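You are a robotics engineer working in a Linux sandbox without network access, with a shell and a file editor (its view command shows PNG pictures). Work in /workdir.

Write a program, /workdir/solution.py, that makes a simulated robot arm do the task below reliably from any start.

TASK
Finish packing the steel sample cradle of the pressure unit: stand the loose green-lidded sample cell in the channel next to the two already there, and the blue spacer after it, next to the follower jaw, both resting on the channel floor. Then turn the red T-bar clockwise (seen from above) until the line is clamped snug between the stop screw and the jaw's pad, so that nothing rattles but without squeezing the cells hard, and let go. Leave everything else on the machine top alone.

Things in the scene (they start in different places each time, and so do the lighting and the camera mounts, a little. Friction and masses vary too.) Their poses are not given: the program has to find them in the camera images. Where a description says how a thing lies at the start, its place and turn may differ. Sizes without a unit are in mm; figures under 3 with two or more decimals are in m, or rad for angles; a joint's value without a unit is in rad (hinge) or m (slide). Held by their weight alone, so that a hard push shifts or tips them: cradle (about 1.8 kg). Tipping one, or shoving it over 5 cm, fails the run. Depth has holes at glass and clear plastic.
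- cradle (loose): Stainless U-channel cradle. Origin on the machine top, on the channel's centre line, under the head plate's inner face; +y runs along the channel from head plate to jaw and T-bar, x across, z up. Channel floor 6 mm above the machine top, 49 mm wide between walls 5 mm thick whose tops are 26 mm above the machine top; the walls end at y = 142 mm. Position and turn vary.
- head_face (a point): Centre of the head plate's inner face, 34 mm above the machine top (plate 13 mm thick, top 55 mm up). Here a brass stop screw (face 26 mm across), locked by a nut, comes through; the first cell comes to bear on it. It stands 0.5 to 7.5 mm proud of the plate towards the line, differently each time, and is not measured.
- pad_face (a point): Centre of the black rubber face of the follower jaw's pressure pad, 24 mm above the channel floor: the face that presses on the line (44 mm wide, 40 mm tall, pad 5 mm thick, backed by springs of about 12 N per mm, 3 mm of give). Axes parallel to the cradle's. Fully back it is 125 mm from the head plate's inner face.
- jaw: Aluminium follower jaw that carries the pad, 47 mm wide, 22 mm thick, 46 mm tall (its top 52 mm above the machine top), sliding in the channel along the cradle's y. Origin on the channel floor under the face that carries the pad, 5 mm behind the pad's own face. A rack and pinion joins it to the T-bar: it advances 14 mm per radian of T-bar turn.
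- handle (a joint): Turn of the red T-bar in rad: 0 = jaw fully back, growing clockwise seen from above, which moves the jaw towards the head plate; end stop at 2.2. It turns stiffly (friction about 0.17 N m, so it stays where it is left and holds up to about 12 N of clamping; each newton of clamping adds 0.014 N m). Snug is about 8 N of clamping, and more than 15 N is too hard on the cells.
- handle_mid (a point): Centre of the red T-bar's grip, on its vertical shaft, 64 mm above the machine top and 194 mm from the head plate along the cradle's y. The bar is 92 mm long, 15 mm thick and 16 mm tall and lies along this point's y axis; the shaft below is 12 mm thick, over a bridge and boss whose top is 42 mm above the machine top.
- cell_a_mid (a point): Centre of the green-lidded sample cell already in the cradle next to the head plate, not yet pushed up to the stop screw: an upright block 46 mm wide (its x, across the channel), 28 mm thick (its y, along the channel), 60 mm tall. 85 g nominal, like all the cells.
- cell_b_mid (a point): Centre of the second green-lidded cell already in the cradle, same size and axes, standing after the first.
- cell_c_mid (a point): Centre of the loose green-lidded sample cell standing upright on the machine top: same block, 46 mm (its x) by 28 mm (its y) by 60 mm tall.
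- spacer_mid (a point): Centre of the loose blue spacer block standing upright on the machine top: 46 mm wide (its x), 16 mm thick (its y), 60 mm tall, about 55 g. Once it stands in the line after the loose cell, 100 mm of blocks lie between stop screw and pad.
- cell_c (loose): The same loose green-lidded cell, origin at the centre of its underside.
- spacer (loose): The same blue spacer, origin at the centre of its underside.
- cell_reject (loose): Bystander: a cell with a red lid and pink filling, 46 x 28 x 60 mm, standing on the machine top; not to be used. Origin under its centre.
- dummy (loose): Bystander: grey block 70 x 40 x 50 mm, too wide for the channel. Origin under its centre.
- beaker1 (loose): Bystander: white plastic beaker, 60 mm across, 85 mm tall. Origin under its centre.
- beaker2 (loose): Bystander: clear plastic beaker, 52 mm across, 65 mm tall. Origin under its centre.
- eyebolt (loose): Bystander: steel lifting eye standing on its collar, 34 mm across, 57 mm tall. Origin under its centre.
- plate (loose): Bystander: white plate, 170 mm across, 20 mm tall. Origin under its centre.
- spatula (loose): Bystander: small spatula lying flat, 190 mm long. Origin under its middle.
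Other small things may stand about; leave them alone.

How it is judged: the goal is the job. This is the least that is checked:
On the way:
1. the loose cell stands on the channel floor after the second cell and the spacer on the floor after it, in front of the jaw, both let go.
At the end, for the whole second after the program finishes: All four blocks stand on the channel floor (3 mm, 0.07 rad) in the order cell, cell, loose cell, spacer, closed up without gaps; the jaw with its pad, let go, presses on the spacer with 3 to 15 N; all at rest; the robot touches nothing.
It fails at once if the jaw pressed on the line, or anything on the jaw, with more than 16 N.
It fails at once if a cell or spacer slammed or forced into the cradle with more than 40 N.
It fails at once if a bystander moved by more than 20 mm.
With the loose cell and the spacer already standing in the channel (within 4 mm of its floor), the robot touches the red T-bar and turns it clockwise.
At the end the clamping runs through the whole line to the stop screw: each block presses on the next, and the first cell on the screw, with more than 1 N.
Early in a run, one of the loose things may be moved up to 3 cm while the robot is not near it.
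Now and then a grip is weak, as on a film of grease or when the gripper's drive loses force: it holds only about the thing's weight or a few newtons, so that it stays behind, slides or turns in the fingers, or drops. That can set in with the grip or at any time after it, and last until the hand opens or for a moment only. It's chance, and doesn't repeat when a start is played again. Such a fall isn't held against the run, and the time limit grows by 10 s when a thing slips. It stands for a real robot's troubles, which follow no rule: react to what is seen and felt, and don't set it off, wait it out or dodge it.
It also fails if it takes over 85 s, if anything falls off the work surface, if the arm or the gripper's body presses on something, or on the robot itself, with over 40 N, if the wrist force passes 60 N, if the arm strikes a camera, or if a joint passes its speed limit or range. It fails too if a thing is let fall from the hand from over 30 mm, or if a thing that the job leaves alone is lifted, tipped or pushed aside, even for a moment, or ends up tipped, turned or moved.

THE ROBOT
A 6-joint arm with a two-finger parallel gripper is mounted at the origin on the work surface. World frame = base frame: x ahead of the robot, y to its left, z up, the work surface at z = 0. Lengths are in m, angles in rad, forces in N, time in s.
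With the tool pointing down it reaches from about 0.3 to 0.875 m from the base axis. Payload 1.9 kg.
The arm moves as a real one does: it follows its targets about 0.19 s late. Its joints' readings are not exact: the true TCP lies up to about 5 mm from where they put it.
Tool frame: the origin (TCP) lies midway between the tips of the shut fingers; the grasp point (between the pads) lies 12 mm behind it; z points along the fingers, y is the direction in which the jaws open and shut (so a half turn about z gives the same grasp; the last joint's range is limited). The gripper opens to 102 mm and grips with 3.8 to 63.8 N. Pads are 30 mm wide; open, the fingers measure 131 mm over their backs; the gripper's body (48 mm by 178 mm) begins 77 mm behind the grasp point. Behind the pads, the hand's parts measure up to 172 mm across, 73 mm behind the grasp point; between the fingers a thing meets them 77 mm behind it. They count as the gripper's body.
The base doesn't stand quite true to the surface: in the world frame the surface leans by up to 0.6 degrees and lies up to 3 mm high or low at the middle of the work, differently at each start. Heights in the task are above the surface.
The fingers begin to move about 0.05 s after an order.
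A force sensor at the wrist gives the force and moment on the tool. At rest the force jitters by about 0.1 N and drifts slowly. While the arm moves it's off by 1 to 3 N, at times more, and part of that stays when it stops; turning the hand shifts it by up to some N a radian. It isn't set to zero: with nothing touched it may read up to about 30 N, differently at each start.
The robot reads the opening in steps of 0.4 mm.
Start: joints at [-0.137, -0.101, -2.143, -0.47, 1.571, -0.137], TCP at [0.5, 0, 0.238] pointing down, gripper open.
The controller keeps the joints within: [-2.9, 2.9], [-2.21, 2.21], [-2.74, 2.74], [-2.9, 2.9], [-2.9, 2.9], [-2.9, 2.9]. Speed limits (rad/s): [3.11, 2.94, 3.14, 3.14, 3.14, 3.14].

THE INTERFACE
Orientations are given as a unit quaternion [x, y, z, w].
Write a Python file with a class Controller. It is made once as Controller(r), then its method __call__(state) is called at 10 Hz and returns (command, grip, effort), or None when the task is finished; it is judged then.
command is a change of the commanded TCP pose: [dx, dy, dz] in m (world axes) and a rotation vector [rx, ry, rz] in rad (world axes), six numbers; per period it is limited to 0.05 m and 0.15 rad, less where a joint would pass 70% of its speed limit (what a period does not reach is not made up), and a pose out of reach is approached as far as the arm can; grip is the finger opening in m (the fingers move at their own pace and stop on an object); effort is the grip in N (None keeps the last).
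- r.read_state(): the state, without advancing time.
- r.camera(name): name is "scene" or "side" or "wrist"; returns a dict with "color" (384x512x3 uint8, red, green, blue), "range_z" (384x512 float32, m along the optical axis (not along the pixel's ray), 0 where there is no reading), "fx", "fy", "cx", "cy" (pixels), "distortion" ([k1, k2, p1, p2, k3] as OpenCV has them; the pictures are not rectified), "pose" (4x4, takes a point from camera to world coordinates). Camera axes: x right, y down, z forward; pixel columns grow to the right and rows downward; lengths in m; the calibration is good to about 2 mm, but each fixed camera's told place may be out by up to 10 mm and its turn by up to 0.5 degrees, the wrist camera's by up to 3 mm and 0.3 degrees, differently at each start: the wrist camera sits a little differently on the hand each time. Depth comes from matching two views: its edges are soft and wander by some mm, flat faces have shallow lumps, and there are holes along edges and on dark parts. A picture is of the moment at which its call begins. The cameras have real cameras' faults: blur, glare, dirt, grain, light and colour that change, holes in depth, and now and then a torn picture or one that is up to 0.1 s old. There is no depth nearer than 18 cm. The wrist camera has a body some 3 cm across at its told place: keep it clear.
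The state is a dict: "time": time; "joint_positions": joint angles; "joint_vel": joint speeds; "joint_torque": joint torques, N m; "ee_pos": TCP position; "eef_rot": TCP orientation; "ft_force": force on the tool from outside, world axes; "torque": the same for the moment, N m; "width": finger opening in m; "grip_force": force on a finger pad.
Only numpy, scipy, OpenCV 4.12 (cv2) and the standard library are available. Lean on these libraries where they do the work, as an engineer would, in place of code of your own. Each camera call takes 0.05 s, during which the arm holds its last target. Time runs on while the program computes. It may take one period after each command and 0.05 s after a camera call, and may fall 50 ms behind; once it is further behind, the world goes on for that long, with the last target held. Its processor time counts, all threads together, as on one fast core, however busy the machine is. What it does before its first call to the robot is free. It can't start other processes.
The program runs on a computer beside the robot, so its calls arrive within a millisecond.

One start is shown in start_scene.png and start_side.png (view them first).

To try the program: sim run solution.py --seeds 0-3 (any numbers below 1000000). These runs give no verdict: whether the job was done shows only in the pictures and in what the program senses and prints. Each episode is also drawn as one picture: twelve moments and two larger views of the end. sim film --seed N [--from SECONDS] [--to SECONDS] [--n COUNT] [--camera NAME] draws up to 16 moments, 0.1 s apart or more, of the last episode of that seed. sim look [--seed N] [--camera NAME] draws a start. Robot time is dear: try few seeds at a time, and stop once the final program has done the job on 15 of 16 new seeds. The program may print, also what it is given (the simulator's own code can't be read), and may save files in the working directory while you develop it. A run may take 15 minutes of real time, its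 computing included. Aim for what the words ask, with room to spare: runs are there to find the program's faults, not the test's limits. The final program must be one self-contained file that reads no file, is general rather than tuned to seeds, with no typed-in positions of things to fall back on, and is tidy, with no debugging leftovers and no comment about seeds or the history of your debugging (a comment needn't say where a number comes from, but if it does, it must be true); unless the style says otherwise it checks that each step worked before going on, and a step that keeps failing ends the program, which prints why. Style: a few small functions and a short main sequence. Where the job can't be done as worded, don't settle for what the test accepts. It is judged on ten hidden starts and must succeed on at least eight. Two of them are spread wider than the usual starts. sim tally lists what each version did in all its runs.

View /workdir/start_scene.png

View /workdir/start_side.png

```bash
cd /workdir; ls -la; sim --help; sim run --help; sim look --help; nproc; python3 -c "import matplotlib; print(1)"
```

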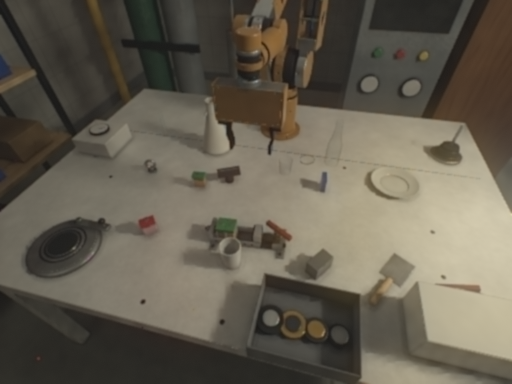

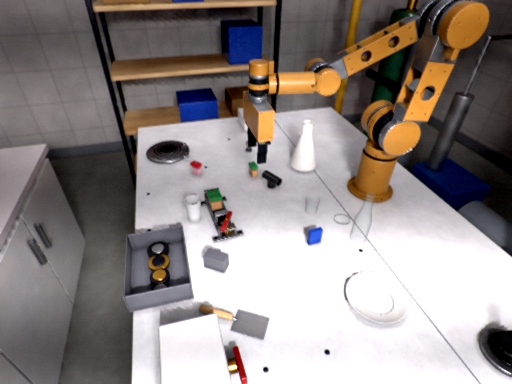

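```text
total 440
drwxr-xr-x  3 agent agent   4096 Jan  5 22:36 .
drwxr-xr-x 23 root  root    4096 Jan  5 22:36 ..
drwxr-xr-x  2 agent agent   4096 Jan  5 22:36 pics
-rw-r--r--  1 agent agent 189010 Jan  1  1970 start_scene.png
-rw-r--r--  1 agent agent 243585 Jan  1  1970 start_side.png
usage: sim [-h] {run,look,film,tally} ...

positional arguments:
  {run,look,film,tally}

options:
  -h, --help            show this help message and exit
usage: sim run [-h] [--seeds SEEDS] [--film] program

positional arguments:
  program

options:
  -h, --help     show this help message and exit
  --seeds SEEDS
  --film
usage: sim look [-h] [--seed SEED] [--camera CAMERA]

options:
  -h, --help       show this help message and exit
  --seed SEED
  --camera CAMERA
4
Traceback (most recent call last):
  File "<string>", line 1, in <module>
    import matplotlib; print(1)
    ^^^^^^^^^^^^^^^^^
ModuleNotFoundError: No module named 'matplotlib'
```

```bash
cd /workdir; for s in 1 2 3 4 5 6; do sim look --seed $s; done; sim look --seed 1 --camera wrist; ls pics; sim tally
```

```text
picture: /workdir/pics/look_1.png
picture: /workdir/pics/look_2.png
picture: /workdir/pics/look_3.png
picture: /workdir/pics/look_4.png
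picture: /workdir/pics/look_5.png
picture: /workdir/pics/look_6.png
picture: /workdir/pics/look_7.png
look_1.png
look_2.png
look_3.png
look_4.png
look_5.png
look_6.png
look_7.png
no runs yet
```

```bash
cd /workdir; python3 -c "
import cv2,numpy as np
I=[cv2.imread(f'pics/look_{i}.png') for i in range(1,8)]
print([i.shape for i in I])
cv2.imwrite('m.png',np.vstack([np.hstack(I[:3]),np.hstack(I[3:6])]))"
```

View /workdir/m.png

View /workdir/pics/look_7.png

```text
[(384, 512, 3), (384, 512, 3), (384, 512, 3), (384, 512, 3), (384, 512, 3), (384, 512, 3), (384, 512, 3)]
```

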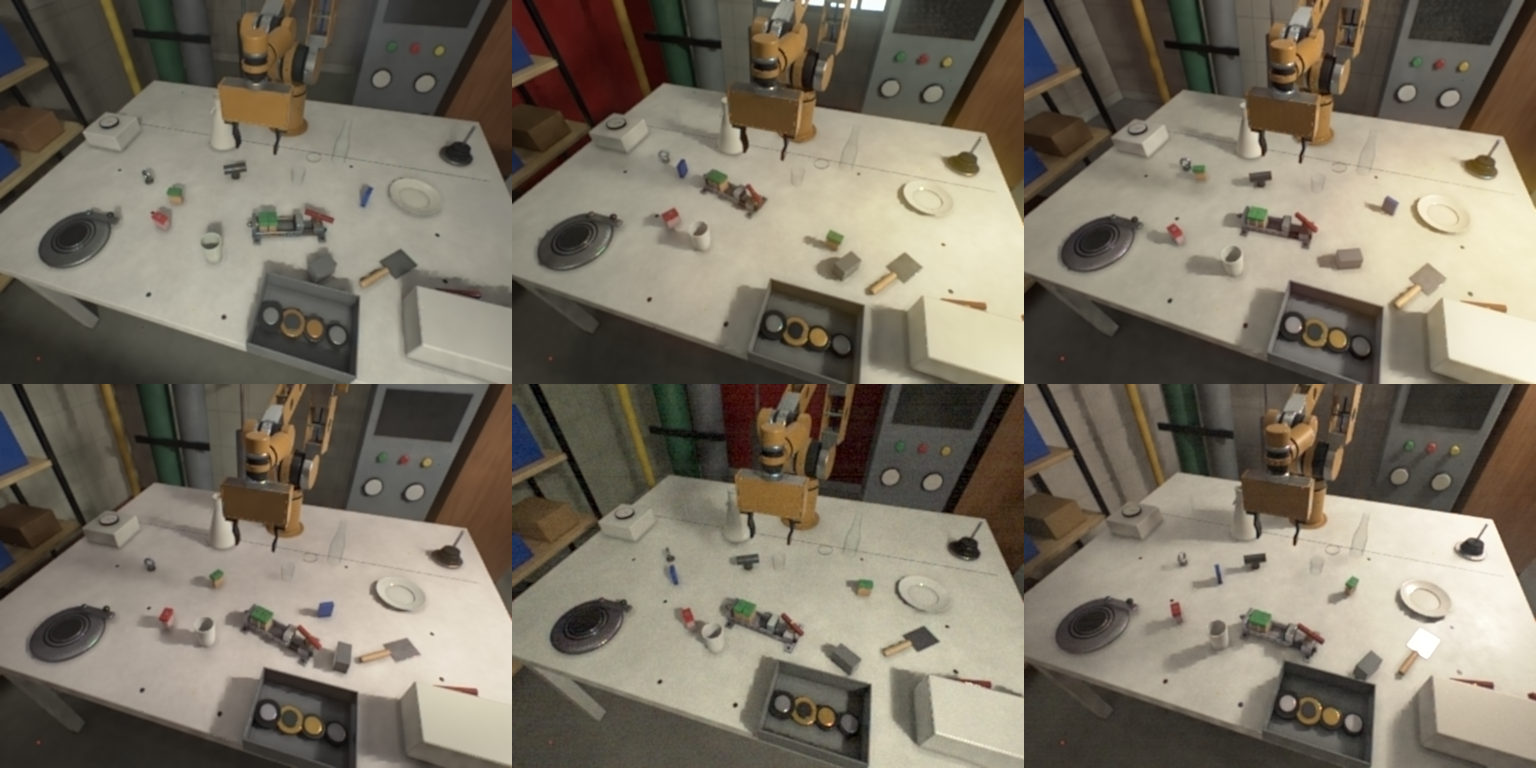

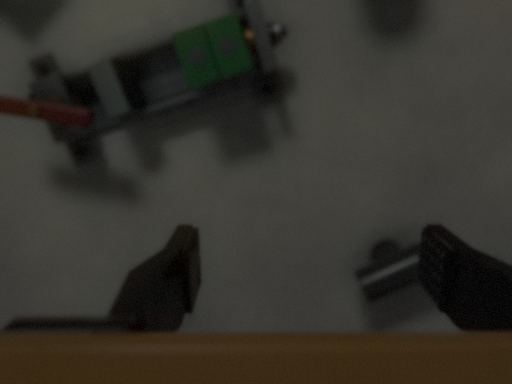

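```bash
cd /workdir; mkdir -p d; cat > p0.py <<'E'
import numpy as np, pickle, os
np.set_printoptions(precision=4,suppress=True)
class Controller:
    def __init__(s,r):
        s.r=r
    def __call__(s,st):
        d={n:s.r.camera(n) for n in ('scene','side','wrist')}
        d['st']=st
        k=len([f for f in os.listdir('/workdir/d') if f.startswith('s')])
        pickle.dump(d,open(f'/workdir/d/s{abs(hash(d["scene"]["pose"].tobytes()))%100000}.pk','wb'))
        print(st)
        for n in ('scene','side','wrist'):
            print(n,{k:v for k,v in d[n].items() if k not in('color','range_z')})
        return None
E
time sim run p0.py --seeds 0-5 | head -120; ls d
```

```text
seed 0: ran (1.45 s)
  peaks (forces smoothed over 0.04 s; joint_speed as a share of its limit): {'wrist_N': 0.02, 'joint_speed': 0.0}
  printed:
    {'time': 0.0, 'joint_positions': array([-0.137 , -0.1013, -2.1434, -0.4698,  1.5708, -0.137 ]), 'joint_vel': array([ 0.0012, -0.0006, -0.0023, -0.0012, -0.0014, -0.0001]), 'joint_torque': array([ -0.0883, -18.7013,  19.2765,  -4.5013,  -0.011 ,   0.0029]), 'ee_pos': array([0.4995, 0.0001, 0.2379]), 'eef_rot': array([ 1.    ,  0.    , -0.0008, -0.0001]), 'ft_force': array([  7.5697,  14.8567, -24.9046]), 'torque': array([ 0.2782, -0.1978, -0.0328]), 'grip_force': 0.0, 'width': 0.102051}
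    scene {'fx': 279.75466666666665, 'fy': 279.584, 'cx': 256.57733333333334, 'cy': 195.42533333333333, 'distortion': array([0., 0., 0., 0., 0.]), 'pose': array([[-0.2499,  0.6925, -0.6768,  1.1362],
           [ 0.9681,  0.1898, -0.1632,  0.1558],
           [ 0.0155, -0.696 , -0.7178,  0.7472],
           [ 0.    ,  0.    ,  0.    ,  1.    ]])}
    side {'fx': 314.92800000000005, 'fy': 314.112, 'cx': 248.756, 'cy': 193.3, 'distortion': array([-0.0514,  0.0538, -0.0002,  0.0007, -0.0175]), 'pose': array([[-0.966 ,  0.1623, -0.2015,  0.7396],
           [ 0.2587,  0.6121, -0.7473,  0.8672],
           [ 0.0021, -0.7739, -0.6333,  0.7985],
           [ 0.    ,  0.    ,  0.    ,  1.    ]])}
    wrist {'fx': 390.99733333333336, 'fy': 390.99733333333336, 'cx': 261.19599999999997, 'cy': 191.90533333333332, 'distortion': array([0., 0., 0., 0., 0.]), 'pose': array([[-0.    , -0.9664, -0.257 ,  0.5744],
           [-1.    , -0.0002,  0.001 ,  0.0228],
           [-0.0011,  0.257 , -0.9664,  0.4084],
           [ 0.    ,  0.    ,  0.    ,  1.    ]])}
seed 1: ran (1.45 s)
  peaks (forces smoothed over 0.04 s; joint_speed as a share of its limit): {'wrist_N': 0.02, 'joint_speed': 0.0}
  printed:
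    {'time': 0.0, 'joint_positions': array([-0.137 , -0.1013, -2.1434, -0.4698,  1.5708, -0.137 ]), 'joint_vel': array([-0.0005,  0.0003, -0.0024,  0.0004,  0.003 ,  0.0017]), 'joint_torque': array([ -0.03  , -18.5097,  19.3434,  -4.5082,   0.0053,   0.0069]), 'ee_pos': array([0.4995, 0.0001, 0.2379]), 'eef_rot': array([ 1.    , -0.    , -0.0008, -0.0001]), 'ft_force': array([  2.2974, -13.9439,  -6.4161]), 'torque': array([-0.0362,  0.0943, -0.2096]), 'grip_force': 0.0, 'width': 0.102051}
    scene {'fx': 279.75466666666665, 'fy': 279.584, 'cx': 256.57733333333334, 'cy': 195.42533333333333, 'distortion': array([0., 0., 0., 0., 0.]), 'pose': array([[-0.2795,  0.7086, -0.6479,  1.1281],
           [ 0.9601,  0.1989, -0.1966,  0.1823],
           [-0.0104, -0.677 , -0.7359,  0.7351],
           [ 0.    ,  0.    ,  0.    ,  1.    ]])}
    side {'fx': 314.92800000000005, 'fy': 314.112, 'cx': 248.756, 'cy': 193.3, 'distortion': array([-0.0514,  0.0538, -0.0002,  0.0007, -0.0175]), 'pose': array([[-0.9551,  0.1768, -0.2376,  0.7626],
           [ 0.2961,  0.5893, -0.7517,  0.8691],
           [ 0.0071, -0.7884, -0.6152,  0.7847],
           [ 0.    ,  0.    ,  0.    ,  1.    ]])}
    wrist {'fx': 390.99733333333336, 'fy': 390.99733333333336, 'cx': 261.19599999999997, 'cy': 191.90533333333332, 'distortion': array([0., 0., 0., 0., 0.]), 'pose': array([[-0.    , -0.9664, -0.257 ,  0.5744],
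           [-1.    , -0.0002,  0.001 ,  0.0228],
           [-0.0011,  0.257 , -0.9664,  0.4084],
           [ 0.    ,  0.    ,  0.    ,  1.    ]])}
seed 2: ran (1.45 s)
  peaks (forces smoothed over 0.04 s; joint_speed as a share of its limit): {'wrist_N': 0.02, 'joint_speed': 0.0}
  printed:
    {'time': 0.0, 'joint_positions': array([-0.137 , -0.1013, -2.1434, -0.4698,  1.5708, -0.137 ]), 'joint_vel': array([-0.0007, -0.001 ,  0.0012,  0.0007,  0.0014, -0.0018]), 'joint_torque': array([ -0.1004, -18.7642,  19.2608,  -4.4993,  -0.0121,  -0.0054]), 'ee_pos': array([0.4995, 0.0001, 0.2379]), 'eef_rot': array([ 1.    ,  0.    , -0.0008, -0.0001]), 'ft_force': array([ -0.5632,  -5.4939, -21.314 ]), 'torque': array([ 0.3692, -0.0344, -0.0001]), 'grip_force': 0.0, 'width': 0.102051}
    scene {'fx': 279.75466666666665, 'fy': 279.584, 'cx': 256.57733333333334, 'cy': 195.42533333333333, 'distortion': array([0., 0., 0., 0., 0.]), 'pose': array([[-0.285 ,  0.6929, -0.6623,  1.106 ],
           [ 0.9582,  0.223 , -0.1791,  0.1843],
           [ 0.0236, -0.6856, -0.7276,  0.7361],
           [ 0.    ,  0.    ,  0.    ,  1.    ]])}
    side {'fx': 314.92800000000005, 'fy': 314.112, 'cx': 248.756, 'cy': 193.3, 'distortion': array([-0.0514,  0.0538, -0.0002,  0.0007, -0.0175]), 'pose': array([[-0.9671,  0.1513, -0.2046,  0.7407],
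           [ 0.2542,  0.6128, -0.7482,  0.8765],
           [ 0.0122, -0.7756, -0.6311,  0.8021],
           [ 0.    ,  0.    ,  0.    ,  1.    ]])}
    wrist {'fx': 390.99733333333336, 'fy': 390.99733333333336, 'cx': 261.19599999999997, 'cy': 191.90533333333332, 'distortion': array([0., 0., 0., 0., 0.]), 'pose': array([[-0.    , -0.9664, -0.257 ,  0.5744],
           [-1.    , -0.0002,  0.001 ,  0.0228],
           [-0.0011,  0.257 , -0.9664,  0.4084],
           [ 0.    ,  0.    ,  0.    ,  1.    ]])}
seed 3: ran (1.45 s)
  peaks (forces smoothed over 0.04 s; joint_speed as a share of its limit): {'wrist_N': 0.02, 'joint_speed': 0.0}
  printed:
    {'time': 0.0, 'joint_positions': array([-0.137 , -0.1013, -2.1434, -0.4698,  1.5708, -0.137 ]), 'joint_vel': array([-0.0011,  0.0013,  0.0002,  0.0011, -0.0006, -0.0013]), 'joint_torque': array([  0.0059, -19.013 ,  19.1847,  -4.4811,  -0.0055,  -0.0011]), 'ee_pos': array([0.4995, 0.0001, 0.2379]), 'eef_rot': array([ 1.    ,  0.    , -0.0008, -0.0001]), 'ft_force': array([ 6.9457, -0.1592,  0.3923]), 'torque': array([-0.0072, -0.0915,  0.0142]), 'grip_force': 0.0, 'width': 0.102051}
    scene {'fx': 279.75466666666665, 'fy': 279.584, 'cx': 256.57733333333334, 'cy': 195.42533333333333, 'distortion': array([0., 0., 0., 0., 0.]), 'pose': array([[-0.2979,  0.687 , -0.6628,  1.1185],
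           [ 0.9546,  0.2102, -0.2111,  0.1888],
           [-0.0057, -0.6956, -0.7184,  0.7386],
           [ 0.    ,  0.    ,  0.    ,  1.    ]])}
    side {'fx': 314.92800000000005, 'fy': 314.112, 'cx': 248.756, 'cy': 193.3, 'distortion': array([-0.0514,  0.0538, -0.0002,  0.0007, -0.0175]), 'pose': array([[-0.9577,  0.185 , -0.2204,  0.7482],
           [ 0.2877,  0.607 , -0.7408,  0.8831],
           [-0.0033, -0.7729, -0.6345,  0.79  ],
           [ 0.    ,  0.    ,  0.    ,  1.    ]])}
    wrist {'fx': 390.99733333333336, 'fy': 390.99733333333336, 'cx': 261.19599999999997, 'cy': 191.90533333333332, 'distortion': array([0., 0., 0., 0., 0.]), 'pose': array([[-0.    , -0.9664, -0.257 ,  0.5744],
           [-1.    , -0.0002,  0.001 ,  0.0228],
           [-0.0011,  0.257 , -0.9664,  0.4084],
           [ 0.    ,  0.    ,  0.    ,  1.    ]])}
seed 4: ran (1.45 s)
  peaks (forces smoothed over 0.04 s; joint_speed as a share of its limit): {'wrist_N': 0.02, 'joint_speed': 0.0}
  printed:
    {'time': 0.0, 'joint_positions': array([-0.137 , -0.1013, -2.1434, -0.4698,  1.5708, -0.137 ]), 'joint_vel': array([-0.0003,  0.0006, -0.0007, -0.0006, -0.0009,  0.0006]), 'joint_torque': array([  0.0015, -18.5971,  19.3154,  -4.5034,  -0.0079,  -0.0041]), 'ee_pos': array([0.4995, 0.0001, 0.2379]), 'eef_rot': array([ 1.    ,  0.    , -0.0008, -0.0001]), 'ft_force': array([-17.1375,  -1.314 ,  -5.2525]), 'torque': array([-0.0032,  0.469 , -0.0978]), 'grip_force': 0.0, 'width': 0.102051}
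    scene {'fx': 279.75466666666665, 'fy': 279.584, 'cx': 256.57733333333334, 'cy': 195.42533333333333, 'distortion': array([0., 0., 0., 0., 0.]), 'pose': array([[-0.2764,  0.6456, -0.7119,  1.1547],
           [ 0.9609,  0.1973, -0.1942,  0.1802],
           [ 0.0151, -0.7378, -0.6749,  0.7325],
           [ 0.    ,  0.    ,  0.    ,  1.    ]])}
    side {'fx': 314.92800000000005, 'fy': 314.112, 'cx': 248.756, 'cy': 193.3, 'distortion': array([-0.0514,  0.0538, -0.0002,  0.0007, -0.0175]), 'pose': array([[-0.9703,  0.1548, -0.1858,  0.7381],
           [ 0.2418,  0.6108, -0.7539,  0.8788],
           [-0.0032, -0.7765, -0.6301,  0.7874],
           [ 0.    ,  0.    ,  0.    ,  1.    ]])}
    wrist {'fx': 390.99733333333336, 'fy': 390.99733333333336, 'cx': 261.19599999999997, 'cy': 191.90533333333332, 'distortion': array([0., 0., 0., 0., 0.]), 'pose': array([[-0.    , -0.9664, -0.257 ,  0.5744],
           [-1.    , -0.0002,  0.001 ,  0.0228],
           [-0.0011,  0.257 , -0.9664,  0.4084],
           [ 0.    ,  0.    ,  0.    ,  1.    ]])}
seed 5: ran (1.45 s)
  peaks (forces smoothed over 0.04 s; joint_speed as a share of its limit): {'wrist_N': 0.01, 'joint_speed': 0.0}
  printed:
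    {'time': 0.0, 'joint_positions': array([-0.137 , -0.1013, -2.1434, -0.4698,  1.5708, -0.137 ]), 'joint_vel': array([ 0.0008,  0.0026, -0.002 , -0.0033,  0.0003, -0.0001]), 'joint_torque': array([ -0.1399, -18.7245,  19.2713,  -4.4955,  -0.0222,   0.0034]), 'ee_pos': array([0.4995, 0.0001, 0.2379]), 'eef_rot': array([ 1.    ,  0.    , -0.0008, -0.0001]), 'ft_force': array([  3.5277, -17.521 ,  -3.3796]), 'torque': array([-1.1937, -0.2991,  0.2989]), 'grip_force': 0.0, 'width': 0.102051}
    scene {'fx': 279.75466666666665, 'fy': 279.584, 'cx': 256.57733333333334, 'cy': 195.42533333333333, 'distortion': array([0., 0., 0., 0., 0.]), 'pose': array([[-0.2859,  0.6741, -0.6811,  1.1503],
           [ 0.9582,  0.2061, -0.1983,  0.1758],
           [ 0.0067, -0.7093, -0.7048,  0.7388],
           [ 0.    ,  0.    ,  0.    ,  1.    ]])}
    side {'fx': 314.92800000000005, 'fy': 314.112, 'cx': 248.756, 'cy': 193.3, 'distortion': array([-0.0514,  0.0538, -0.0002,  0.0007, -0.0175]), 'pose': array([[-0.9543,  0.1983, -0.2235,  0.7431],
           [ 0.2987,  0.6094, -0.7345,  0.8608],
           [-0.0095, -0.7677, -0.6408,  0.8144],
           [ 0.    ,  0.    ,  0.    ,  1.    ]])}
    wrist {'fx': 390.99733333333336, 'fy': 390.99733333333336, 'cx': 261.19599999999997, 'cy': 191.90533333333332, 'distortion': array([0., 0., 0., 0., 0.]), 'pose': array([[-0.    , -0.9664, -0.257 ,  0.5744],
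           [-1.    , -0.0002,  0.001 ,  0.0228],
           [-0.0011,  0.257 , -0.9664,  0.4084],
           [ 0.    ,  0.    ,  0.    ,  1.    ]])}
6 run
s11019.pk
s33214.pk
s45497.pk
s75697.pk
s86312.pk
s99115.pk

real	0m4.901s
user	0m0.015s
sys	0m0.015s
```

```bash
cd /workdir; cat > v0.py <<'E'
import pickle,glob,cv2,numpy as np
from scipy import ndimage
np.set_printoptions(precision=3,suppress=True)
def cloud(c):
    K=np.array([[c['fx'],0,c['cx']],[0,c['fy'],c['cy']],[0,0,1]])
    u,v=np.meshgrid(np.arange(512.),np.arange(384.))
    n=cv2.undistortPoints(np.stack([u,v],-1).reshape(-1,1,2),K,c['distortion']).reshape(384,512,2)
    z=c['range_z']; P=np.dstack([n*z[...,None],z])@c['pose'][:3,:3].T+c['pose'][:3,3]
    P[z==0]=np.nan
    return P
if __name__=='__main__':
  rows=[]
  for f in sorted(glob.glob('d/s*.pk')):
    d=pickle.load(open(f,'rb')); print(f); row=[]
    for n in('scene','side','wrist'):
        c=d[n];P=cloud(c);h=cv2.cvtColor(cv2.GaussianBlur(c['color'],(3,3),0),cv2.COLOR_RGB2HSV)
        ws=(P[...,0]>.2)&(P[...,0]<.95)&(abs(P[...,1])<.6)&(P[...,2]<.1)&(P[...,2]>-.02)
        for nm,m in dict(g=(h[...,0]>40)&(h[...,0]<90),b=(h[...,0]>100)&(h[...,0]<130),r=(h[...,0]<8)|(h[...,0]>170)).items():
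            L,k=ndimage.label(m&(h[...,1]>70)&ws)
            for i in range(1,k+1):
                q=L==i
                if q.sum()>(10 if n!='wrist' else 200): print('  ',n,nm,q.sum(),np.median(P[q],0),np.median(h[q],0))
        z=cv2.applyColorMap(np.clip(np.nan_to_num(P[...,2]+.01)/.1*255,0,255).astype(np.uint8),cv2.COLORMAP_TURBO);z[c['range_z']==0]=0
        row+=[z] if n!='wrist' else [z,c['color'][...,::-1]]
    rows.append(np.hstack(row))
  cv2.imwrite('m.png',np.vstack(rows[:4]))
E
python3 v0.py
```

View /workdir/m.png

```text
d/s11019.pk
   scene g 75 [0.422 0.304 0.062] [ 52.  85. 116.]
   scene g 223 [ 0.642 -0.051  0.066] [ 55.  97. 111.]
   scene b 35 [ 0.559 -0.351  0.051] [112.  84.  94.]
   scene r 126 [ 0.713 -0.209  0.058] [  4.  131.5 128. ]
   scene r 21 [0.647 0.084 0.072] [  6. 114.  96.]
   scene r 46 [0.677 0.126 0.074] [  6. 110. 109.]
   side g 143 [ 0.634 -0.045  0.059] [ 65. 122. 218.]
   side g 108 [0.412 0.316 0.057] [ 65.  111.5 239.5]
   side b 102 [ 0.54  -0.354  0.024] [114.  166.5 233.5]
   side r 21 [ 0.812 -0.534  0.009] [ 3. 77. 31.]
   side r 57 [ 0.707 -0.201  0.05 ] [179. 152. 253.]
   side r 148 [0.661 0.101 0.06 ] [  3.5 152.  188. ]
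   side r 194 [0.7   0.563 0.059] [  1.  189.5 191. ]
   wrist g 2306 [ 0.627 -0.047  0.063] [ 63. 139.  34.]
   wrist r 364 [0.638 0.079 0.07 ] [  2. 170.  28.]
d/s33214.pk
   scene g 62 [ 0.586 -0.273  0.053] [ 53.  82. 105.]
   scene g 193 [0.62  0.061 0.061] [ 60.  80. 109.]
   scene b 56 [0.43  0.348 0.047] [112.  88. 106.]
   scene r 169 [0.567 0.206 0.065] [  5. 109. 106.]
   scene r 148 [ 0.696 -0.267  0.052] [  3.  111.5 134.5]
   scene r 52 [0.711 0.591 0.064] [ 5. 94. 60.]
   side g 32 [ 0.574 -0.27   0.054] [ 66. 114. 171.]
   side g 124 [0.605 0.069 0.062] [ 66.  93. 206.]
   side b 14 [0.572 0.161 0.032] [108.   88.   29.5]
   side b 84 [ 0.931  0.103 -0.001] [120.  128.    7.5]
   side b 268 [0.403 0.359 0.04 ] [112. 182. 219.]
   side b 16 [0.847 0.265 0.009] [111.   95.5  23. ]
   side r 16 [ 0.791 -0.532  0.017] [ 4.5 80.  17. ]
   side r 43 [ 0.686 -0.265  0.054] [178. 149. 245.]
   side r 141 [0.555 0.213 0.061] [  1. 143. 186.]
   side r 185 [0.703 0.566 0.054] [  0. 225.  89.]
   wrist g 3473 [0.604 0.063 0.067] [ 64. 113.  50.]
   wrist r 924 [0.553 0.187 0.074] [  3. 140.  48.]
d/s45497.pk
   scene g 47 [ 0.437 -0.353  0.05 ] [ 48.  87. 110.]
   scene g 201 [ 0.592 -0.063  0.058] [ 51.  94. 135.]
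   scene r 155 [0.582 0.101 0.06 ] [  6. 136. 113.]
   scene r 47 [ 0.571 -0.005 -0.001] [ 6. 74. 64.]
   scene r 134 [ 0.723 -0.279  0.053] [  4. 122. 141.]
   scene r 77 [0.595 0.068 0.007] [  6. 109.  61.]
   scene r 192 [0.784 0.135 0.024] [ 5. 80. 63.]
   scene r 14 [0.889 0.29  0.013] [ 5.  81.  18.5]
   side g 21 [ 0.439 -0.339  0.064] [ 54. 161. 104.]
   side g 140 [ 0.586 -0.053  0.068] [ 56. 148. 131.]
   side b 100 [0.408 0.368 0.048] [115.  142.  142.5]
   side r 74 [ 0.76  -0.55   0.029] [  2. 255.  11.]
   side r 112 [ 0.858 -0.522  0.029] [  4.  249.5  17. ]
   side r 55 [ 0.72  -0.269  0.067] [  2. 201. 161.]
   side r 181 [0.586 0.097 0.06 ] [  3. 211. 120.]
   side r 14 [0.862 0.12  0.028] [  6.  111.5  23.5]
   side r 31 [0.848 0.15  0.025] [  4. 255.   7.]
   side r 33 [0.899 0.145 0.025] [  5. 213.   7.]
   side r 61 [0.874 0.192 0.031] [  0. 255.   5.]
   side r 11 [0.798 0.251 0.012] [ 7. 79. 55.]
   side r 18 [0.852 0.267 0.022] [  0. 255.   6.]
   side r 40 [0.892 0.283 0.024] [ 5.  88.5 35.5]
   side r 12 [0.861 0.294 0.031] [ 4.5 92.5 33.5]
   side r 148 [0.706 0.568 0.063] [  3. 233. 163.]
   wrist g 3430 [ 0.586 -0.059  0.065] [ 64. 117.  73.]
   wrist r 899 [0.59  0.119 0.073] [  2. 142.  80.]
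   wrist r 972 [0.565 0.079 0.072] [  1. 148.  73.]
d/s75697.pk
   scene g 38 [ 0.474 -0.154  0.071] [49. 80. 99.]
   scene g 179 [0.612 0.05  0.075] [ 53.  88. 105.]
   scene b 90 [0.506 0.238 0.051] [116.   86.5 115.5]
   scene r 140 [ 0.689 -0.235  0.068] [  2.  125.5 129. ]
   scene r 55 [0.635 0.18  0.079] [  6. 121. 122.]
   scene r 111 [0.663 0.219 0.077] [  5. 123. 126.]
   scene r 18 [0.701 0.597 0.08 ] [  7.  115.5 130. ]
   side r 524 [ 0.813 -0.496  0.015] [  2. 243.  22.]
   side r 42 [ 0.462 -0.435  0.012] [  5. 165.  54.]
   side r 22 [ 0.773 -0.428  0.   ] [  6.   95.  100.5]
   side r 69 [ 0.687 -0.238  0.052] [  4. 216. 157.]
   side r 38 [0.567 0.026 0.008] [  7.  160.5  99. ]
   side r 15 [ 0.641 -0.001 -0.001] [  5. 172.  86.]
   side r 289 [0.647 0.167 0.049] [  5. 215. 134.]
   side r 96 [0.846 0.099 0.042] [  6.   87.  108.5]
   side r 27 [0.796 0.099 0.046] [  7. 114. 115.]
   side r 15 [0.906 0.088 0.053] [  6.  82. 101.]
   side r 32 [0.885 0.099 0.043] [ 5.5 85.  91. ]
   side r 85 [0.919 0.1   0.037] [ 5. 84. 71.]
   side r 56 [0.513 0.218 0.002] [  6.   86.  150.5]
   side r 47 [0.909 0.118 0.001] [  6. 121.  44.]
   side r 28 [0.942 0.104 0.002] [ 4.  95.  47.5]
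   side r 26 [0.857 0.132 0.018] [ 6.  83.5 86. ]
   side r 15 [0.634 0.211 0.03 ] [  6. 116. 127.]
   side r 19 [0.623 0.22  0.004] [  7. 138. 108.]
   side r 16 [0.695 0.206 0.   ] [  7.  115.5 128. ]
   side r 25 [0.846 0.239 0.015] [  6. 237.  38.]
   side r 13 [ 0.906  0.215 -0.002] [ 5. 78. 62.]
   side r 127 [0.897 0.28  0.012] [  4. 159.  30.]
   side r 49 [0.853 0.272 0.01 ] [  4. 240.  19.]
   side r 12 [0.942 0.337 0.034] [ 6. 78. 92.]
   side r 13 [0.551 0.476 0.004] [  7.  86. 187.]
   side r 13 [0.703 0.535 0.046] [  7. 184. 205.]
   side r 12 [0.702 0.562 0.058] [  7.  183.5 208.5]
   side r 19 [0.703 0.593 0.068] [  7. 180. 218.]
   wrist g 3500 [0.609 0.053 0.066] [ 62. 110. 117.]
   wrist g 1228 [ 0.476 -0.151  0.06 ] [ 61. 102. 116.]
   wrist b 711 [0.506 0.235 0.061] [112.  91. 154.]
   wrist r 801 [0.633 0.177 0.072] [  3. 137. 148.]
d/s86312.pk
   scene g 112 [ 0.459 -0.183  0.061] [46. 95. 97.]
   scene b 48 [ 0.434 -0.339  0.037] [116.   83.5  93. ]
   scene r 122 [ 0.657 -0.255  0.053] [  4. 129. 122.]
   side g 85 [ 0.474 -0.169  0.055] [ 68. 142. 114.]
   side g 105 [0.602 0.258 0.054] [ 67. 116. 147.]
   side b 61 [ 0.447 -0.345  0.019] [114. 204. 144.]
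   side b 23 [0.856 0.138 0.016] [124.  82.  16.]
   side b 18 [0.906 0.143 0.014] [125.  93.  16.]
   side b 37 [0.88  0.2   0.023] [120. 255.   6.]
   side b 18 [0.901 0.283 0.01 ] [120.  112.5  13.5]
   side r 50 [ 0.668 -0.254  0.05 ] [177.  135.  162.5]
   side r 135 [ 0.512 -0.038  0.054] [175. 165. 149.]
   side r 151 [0.712 0.569 0.058] [  0. 208. 167.]
   wrist g 604 [0.589 0.232 0.063] [ 59.  79. 107.]
   wrist g 2350 [ 0.459 -0.181  0.065] [59. 91. 88.]
   wrist r 773 [ 0.52  -0.019  0.072] [  3. 145. 109.]
   wrist r 659 [ 0.484 -0.055  0.072] [  4. 136. 110.]
d/s99115.pk
   scene g 203 [ 0.635 -0.125  0.072] [ 55.  86. 117.]
   scene g 92 [0.571 0.331 0.071] [ 49.  84. 142.]
   scene b 137 [ 0.624 -0.323  0.044] [111. 106. 108.]
   scene r 121 [ 0.69  -0.26   0.064] [  4. 124. 134.]
   scene r 11 [ 0.666 -0.003  0.079] [  7. 117. 109.]
   scene r 65 [0.697 0.041 0.079] [  5. 118. 129.]
   side g 115 [ 0.632 -0.123  0.053] [ 65. 138. 129.]
   side g 125 [0.569 0.336 0.052] [ 60. 114. 177.]
   side b 129 [ 0.621 -0.326  0.02 ] [113. 204. 158.]
   side b 18 [0.869 0.19  0.013] [114.   78.5  17.5]
   side r 63 [ 0.683 -0.258  0.044] [  0. 167. 176.]
   side r 168 [0.682 0.013 0.053] [  1.  170.  145.5]
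   side r 161 [0.7   0.567 0.055] [  3. 192. 170.]
   wrist g 3073 [ 0.623 -0.125  0.069] [ 62. 111. 120.]
```

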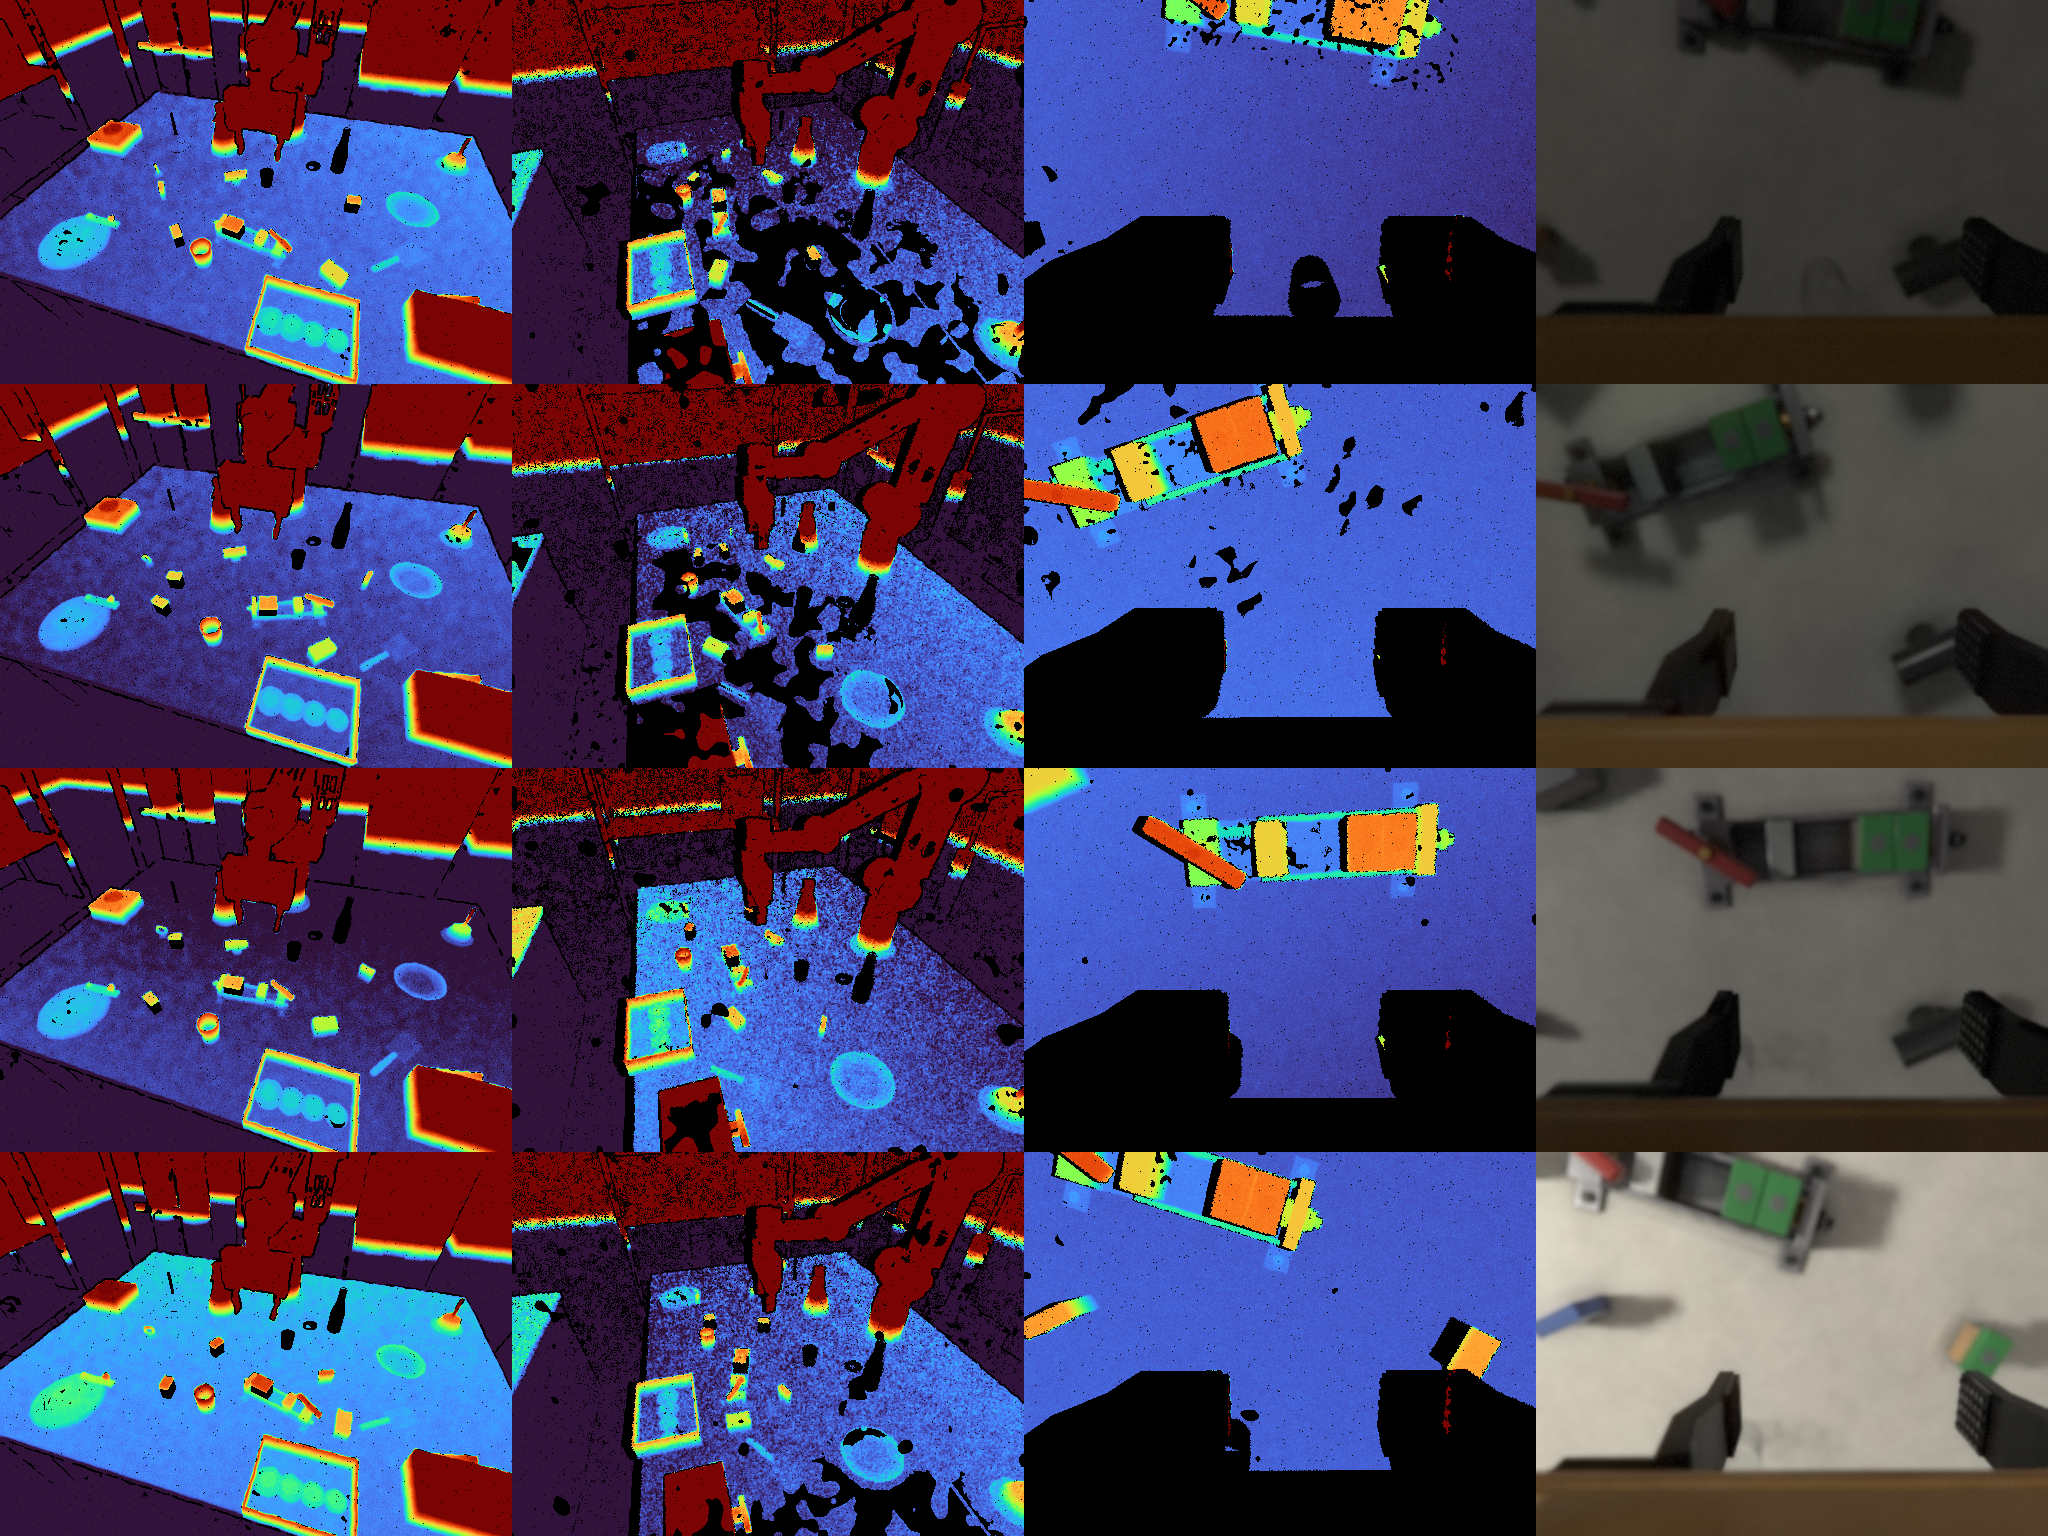

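```bash
cd /workdir; cat > lib.py <<'E'
import cv2, numpy as np, pickle
from scipy.spatial.transform import Rotation as Rot
np.set_printoptions(precision=4,suppress=True,linewidth=160)
_R={}
def pixel_rays(c):
    key=c['fx']
    if key not in _R:
        K=np.array([[c['fx'],0,c['cx']],[0,c['fy'],c['cy']],[0,0,1]])
        uv=np.dstack(np.meshgrid(np.arange(512.),np.arange(384.)))
        n=cv2.undistortPoints(uv.reshape(-1,1,2),K,np.asarray(c['distortion'],float)).reshape(384,512,2)
        _R[key]=np.dstack([n,np.ones((384,512))]).astype(np.float32)
    return _R[key]
class View:
    def __init__(s,c):
        s.c=c;s.eye=c['pose'][:3,3]
        s.rays=cv2.transform(pixel_rays(c),c['pose'][:3,:3])
        s.P=s.rays*c['range_z'][...,None]+s.eye.astype(np.float32)
        s.ok=c['range_z']>0
        p=s.P[::6,::6];k=s.ok[::6,::6]&(abs(p[...,2])<.03)&(p[...,0]>.1)&(np.hypot(p[...,0],p[...,1])<.95)
        p=p[k];col=c['color'][::6,::6][k];A=np.c_[p[:,:2],np.ones(len(p))];pl=np.array([0,0,np.median(p[:,2])])
        for t in(.012,.006,.003):
            k=abs(A@pl-p[:,2])<t;pl=np.linalg.lstsq(A[k],p[k,2],rcond=None)[0]
        s.plane=pl;s.h=np.where(s.ok,s.P@np.float32([-pl[0],-pl[1],1])-pl[2],np.nan)
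        s.rgb=cv2.GaussianBlur(c['color'].astype(np.float32),(0,0),.8)/np.median(col[k],0).astype(np.float32)
    def tint(s,i):
        a=s.rgb[...,i];b=np.maximum(s.rgb[...,i-1],s.rgb[...,i-2])
        return (a-b)/(a+.15)
    def blobs(s,i,t=.13):
        m=(s.tint(i)>t)&(s.h>.008)&(s.h<.09)&(s.P[...,0]>.1)&(np.hypot(s.P[...,0],s.P[...,1])<.9)
        n,L,st,_=cv2.connectedComponentsWithStats(cv2.morphologyEx(m.astype(np.uint8),cv2.MORPH_CLOSE,np.ones((3,3))))
        out=[]
        for j in range(1,n):
            if st[j,4]<10: continue
            q=(L==j)&m
            if not q.any(): continue
            p=np.median(s.P[q],0);z=np.median(s.c['range_z'][q])
            area=st[j,4]*(z/s.c['fx'])**2*z/(s.eye[2]-p[2])
            if area>2e-4: out.append((area*1e6,p,np.median(s.h[q]),np.median(s.tint(i)[q])))
        return sorted(out,key=lambda b:-b[0])
def down(yaw): return Rot.from_euler('z',yaw)*Rot.from_euler('x',np.pi)
E
cat > v1.py <<'E'
from lib import *
import glob,time
for f in sorted(glob.glob('d/s*.pk')):
    d=pickle.load(open(f,'rb')); print(f)
    for n in('scene','side','wrist'):
        t=time.process_time();v=View(d[n]);print(' ',n,v.plane,time.process_time()-t)
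        for i in(1,2,0):
            for b in v.blobs(i,.13 if i else .28): print('    ','rgb'[i],'%.0f %s %.3f %.2f'%b)
E
python3 v1.py
```

```text
d/s11019.pk
  scene [-0.003   0.0059  0.0027] 0.08359461300000004
     g 2830 [ 0.6409 -0.0516  0.066 ] 0.066 0.22
     g 1242 [0.4202 0.304  0.0623] 0.059 0.19
     b 1877 [ 0.554  -0.3524  0.044 ] 0.045 0.21
     r 1084 [ 0.7146 -0.208   0.0584] 0.059 0.37
     r 221 [0.6742 0.1165 0.0696] 0.068 0.30
  side [ 0.0022  0.0115 -0.005 ] 0.02329233899999994
     g 3501 [ 0.6328 -0.0491  0.0582] 0.062 0.33
     g 1490 [0.4113 0.3147 0.0567] 0.057 0.30
     b 4097 [ 0.5395 -0.3544  0.0258] 0.034 0.43
     r 2351 [0.6611 0.1091 0.0622] 0.064 0.45
     r 1428 [ 0.7058 -0.1988  0.0499] 0.056 0.51
     r 440 [0.6997 0.5472 0.0538] 0.051 0.58
  wrist [ 0.0037  0.0116 -0.0048] 0.019140756999999953
     g 1616 [ 0.6271 -0.0468  0.0631] 0.066 0.36
d/s33214.pk
  scene [-0.0062  0.0029 -0.0006] 0.0038202819999999527
     g 2758 [0.6165 0.0606 0.0605] 0.065 0.19
     g 1197 [ 0.5846 -0.275   0.0534] 0.058 0.18
     b 1732 [0.4257 0.3508 0.0427] 0.045 0.22
     r 1237 [ 0.6984 -0.262   0.054 ] 0.060 0.34
     r 883 [0.5689 0.2032 0.0664] 0.070 0.30
  side [-0.0081 -0.0006  0.0019] 0.0034790909999999897
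     g 2796 [0.603  0.0666 0.0619] 0.065 0.24
     g 1268 [ 0.5725 -0.2736  0.0534] 0.056 0.28
     b 2698 [0.4028 0.3588 0.043 ] 0.045 0.46
     r 1700 [0.5568 0.2128 0.0638] 0.066 0.45
     r 1330 [ 0.6856 -0.2646  0.0539] 0.057 0.48
     r 335 [0.7012 0.5453 0.0468] 0.051 0.58
  wrist [-0.0056  0.0041  0.0047] 0.0035870920000000694
     g 2307 [0.6045 0.0634 0.0673] 0.066 0.30
     r 577 [0.5532 0.1901 0.0738] 0.071 0.40
     r 242 [0.5598 0.2302 0.0742] 0.072 0.38
d/s45497.pk
  scene [ 0.0118 -0.0001 -0.0138] 0.005125402000000001
     g 2862 [ 0.5903 -0.0631  0.0582] 0.065 0.22
     g 1151 [ 0.4367 -0.3526  0.0502] 0.059 0.18
     r 1293 [0.5818 0.0999 0.0621] 0.069 0.34
     r 1059 [ 0.7246 -0.275   0.0545] 0.060 0.34
  side [ 0.0127 -0.0037 -0.0026] 0.0035389610000000626
     g 3633 [ 0.5859 -0.0542  0.0671] 0.062 0.37
     g 1068 [ 0.4396 -0.3389  0.0638] 0.060 0.39
     b 1524 [0.4034 0.365  0.0447] 0.044 0.41
     r 2660 [0.582  0.1021 0.064 ] 0.060 0.52
     r 1858 [ 0.7199 -0.2688  0.0669] 0.059 0.55
     r 300 [0.7052 0.5453 0.0532] 0.049 0.57
  wrist [ 0.0123  0.0085 -0.0072] 0.0036932309999999635
     g 2525 [ 0.5865 -0.0585  0.0654] 0.066 0.30
     r 1134 [0.5776 0.0943 0.0726] 0.072 0.44
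d/s75697.pk
  scene [-0.0097 -0.0023  0.0156] 0.0035761810000001226
     g 2704 [0.6101 0.0482 0.0746] 0.065 0.22
     g 1113 [ 0.472  -0.1556  0.0708] 0.059 0.17
     b 2617 [0.5058 0.2368 0.0532] 0.043 0.25
     r 1213 [ 0.6926 -0.2323  0.0691] 0.060 0.36
     r 819 [0.661  0.2085 0.0792] 0.071 0.31
  side [-0.0092  0.0011  0.0032] 0.003528621000000065
     g 2398 [0.6097 0.0552 0.0613] 0.064 0.22
     g 1334 [ 0.4731 -0.1563  0.0542] 0.055 0.23
     b 2205 [0.5047 0.2405 0.0442] 0.045 0.23
     r 4665 [0.6494 0.1862 0.0469] 0.049 0.46
     r 2633 [ 0.7324 -0.4643  0.0178] 0.022 0.30
     r 1663 [ 0.6858 -0.233   0.054 ] 0.057 0.58
     r 650 [ 0.4635 -0.4331  0.013 ] 0.015 0.31
     r 293 [0.8512 0.2486 0.0173] 0.022 0.31
     r 244 [0.7029 0.5443 0.0495] 0.052 0.35
  wrist [-0.0032  0.0028  0.0021] 0.003727782000000124
     g 2409 [0.6086 0.0525 0.0662] 0.066 0.28
     g 1196 [ 0.4752 -0.1515  0.0599] 0.060 0.27
     b 1048 [0.5079 0.2308 0.0607] 0.059 0.24
     r 360 [0.6332 0.1764 0.0723] 0.072 0.42
d/s86312.pk
  scene [ 0.0002  0.014  -0.002 ] 0.003499150999999978
     g 2043 [ 0.4588 -0.1829  0.0613] 0.066 0.18
     b 2872 [ 0.4295 -0.3416  0.0304] 0.037 0.25
     r 1097 [ 0.6584 -0.2532  0.0529] 0.058 0.35
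     r 395 [ 0.5169 -0.0195  0.0671] 0.069 0.30
  side [ 0.0077  0.009  -0.0094] 0.0036652409999999858
     g 2745 [ 0.474  -0.1687  0.0555] 0.063 0.31
     g 1360 [0.6015 0.2557 0.0537] 0.056 0.27
     b 2419 [ 0.4469 -0.3471  0.0221] 0.031 0.51
     r 2665 [ 0.5125 -0.0339  0.0569] 0.062 0.49
     r 1357 [ 0.667  -0.2497  0.0503] 0.057 0.41
  wrist [ 0.0058  0.0078 -0.0021] 0.004719321999999915
     g 2251 [ 0.4589 -0.1817  0.0646] 0.065 0.22
     g 503 [0.589  0.2317 0.0626] 0.060 0.18
     r 557 [ 0.518  -0.0194  0.0723] 0.072 0.42
     r 470 [ 0.4859 -0.0536  0.0718] 0.072 0.39
d/s99115.pk
  scene [-0.0026  0.012   0.0093] 0.003445211000000059
     g 2518 [ 0.6351 -0.1268  0.0722] 0.066 0.19
     g 1019 [0.57   0.3317 0.0713] 0.060 0.18
     b 3023 [ 0.6231 -0.3235  0.0422] 0.039 0.29
     r 941 [ 0.6894 -0.2577  0.0648] 0.060 0.34
     r 397 [0.697 0.034 0.08 ] 0.072 0.32
  side [-0.0053  0.0075 -0.005 ] 0.00513342200000011
     g 3603 [ 0.6309 -0.1255  0.0531] 0.062 0.34
     g 1448 [0.5659 0.3336 0.0517] 0.057 0.33
     b 4428 [ 0.6206 -0.3263  0.0214] 0.032 0.48
     r 2848 [0.6816 0.0161 0.0556] 0.064 0.51
     r 1817 [ 0.6825 -0.2569  0.0453] 0.056 0.55
     r 373 [0.6999 0.5455 0.0487] 0.053 0.51
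  wrist [0.0029 0.0128 0.0037] 0.0036857420000000474
     g 1879 [ 0.6234 -0.125   0.0694] 0.065 0.27
```

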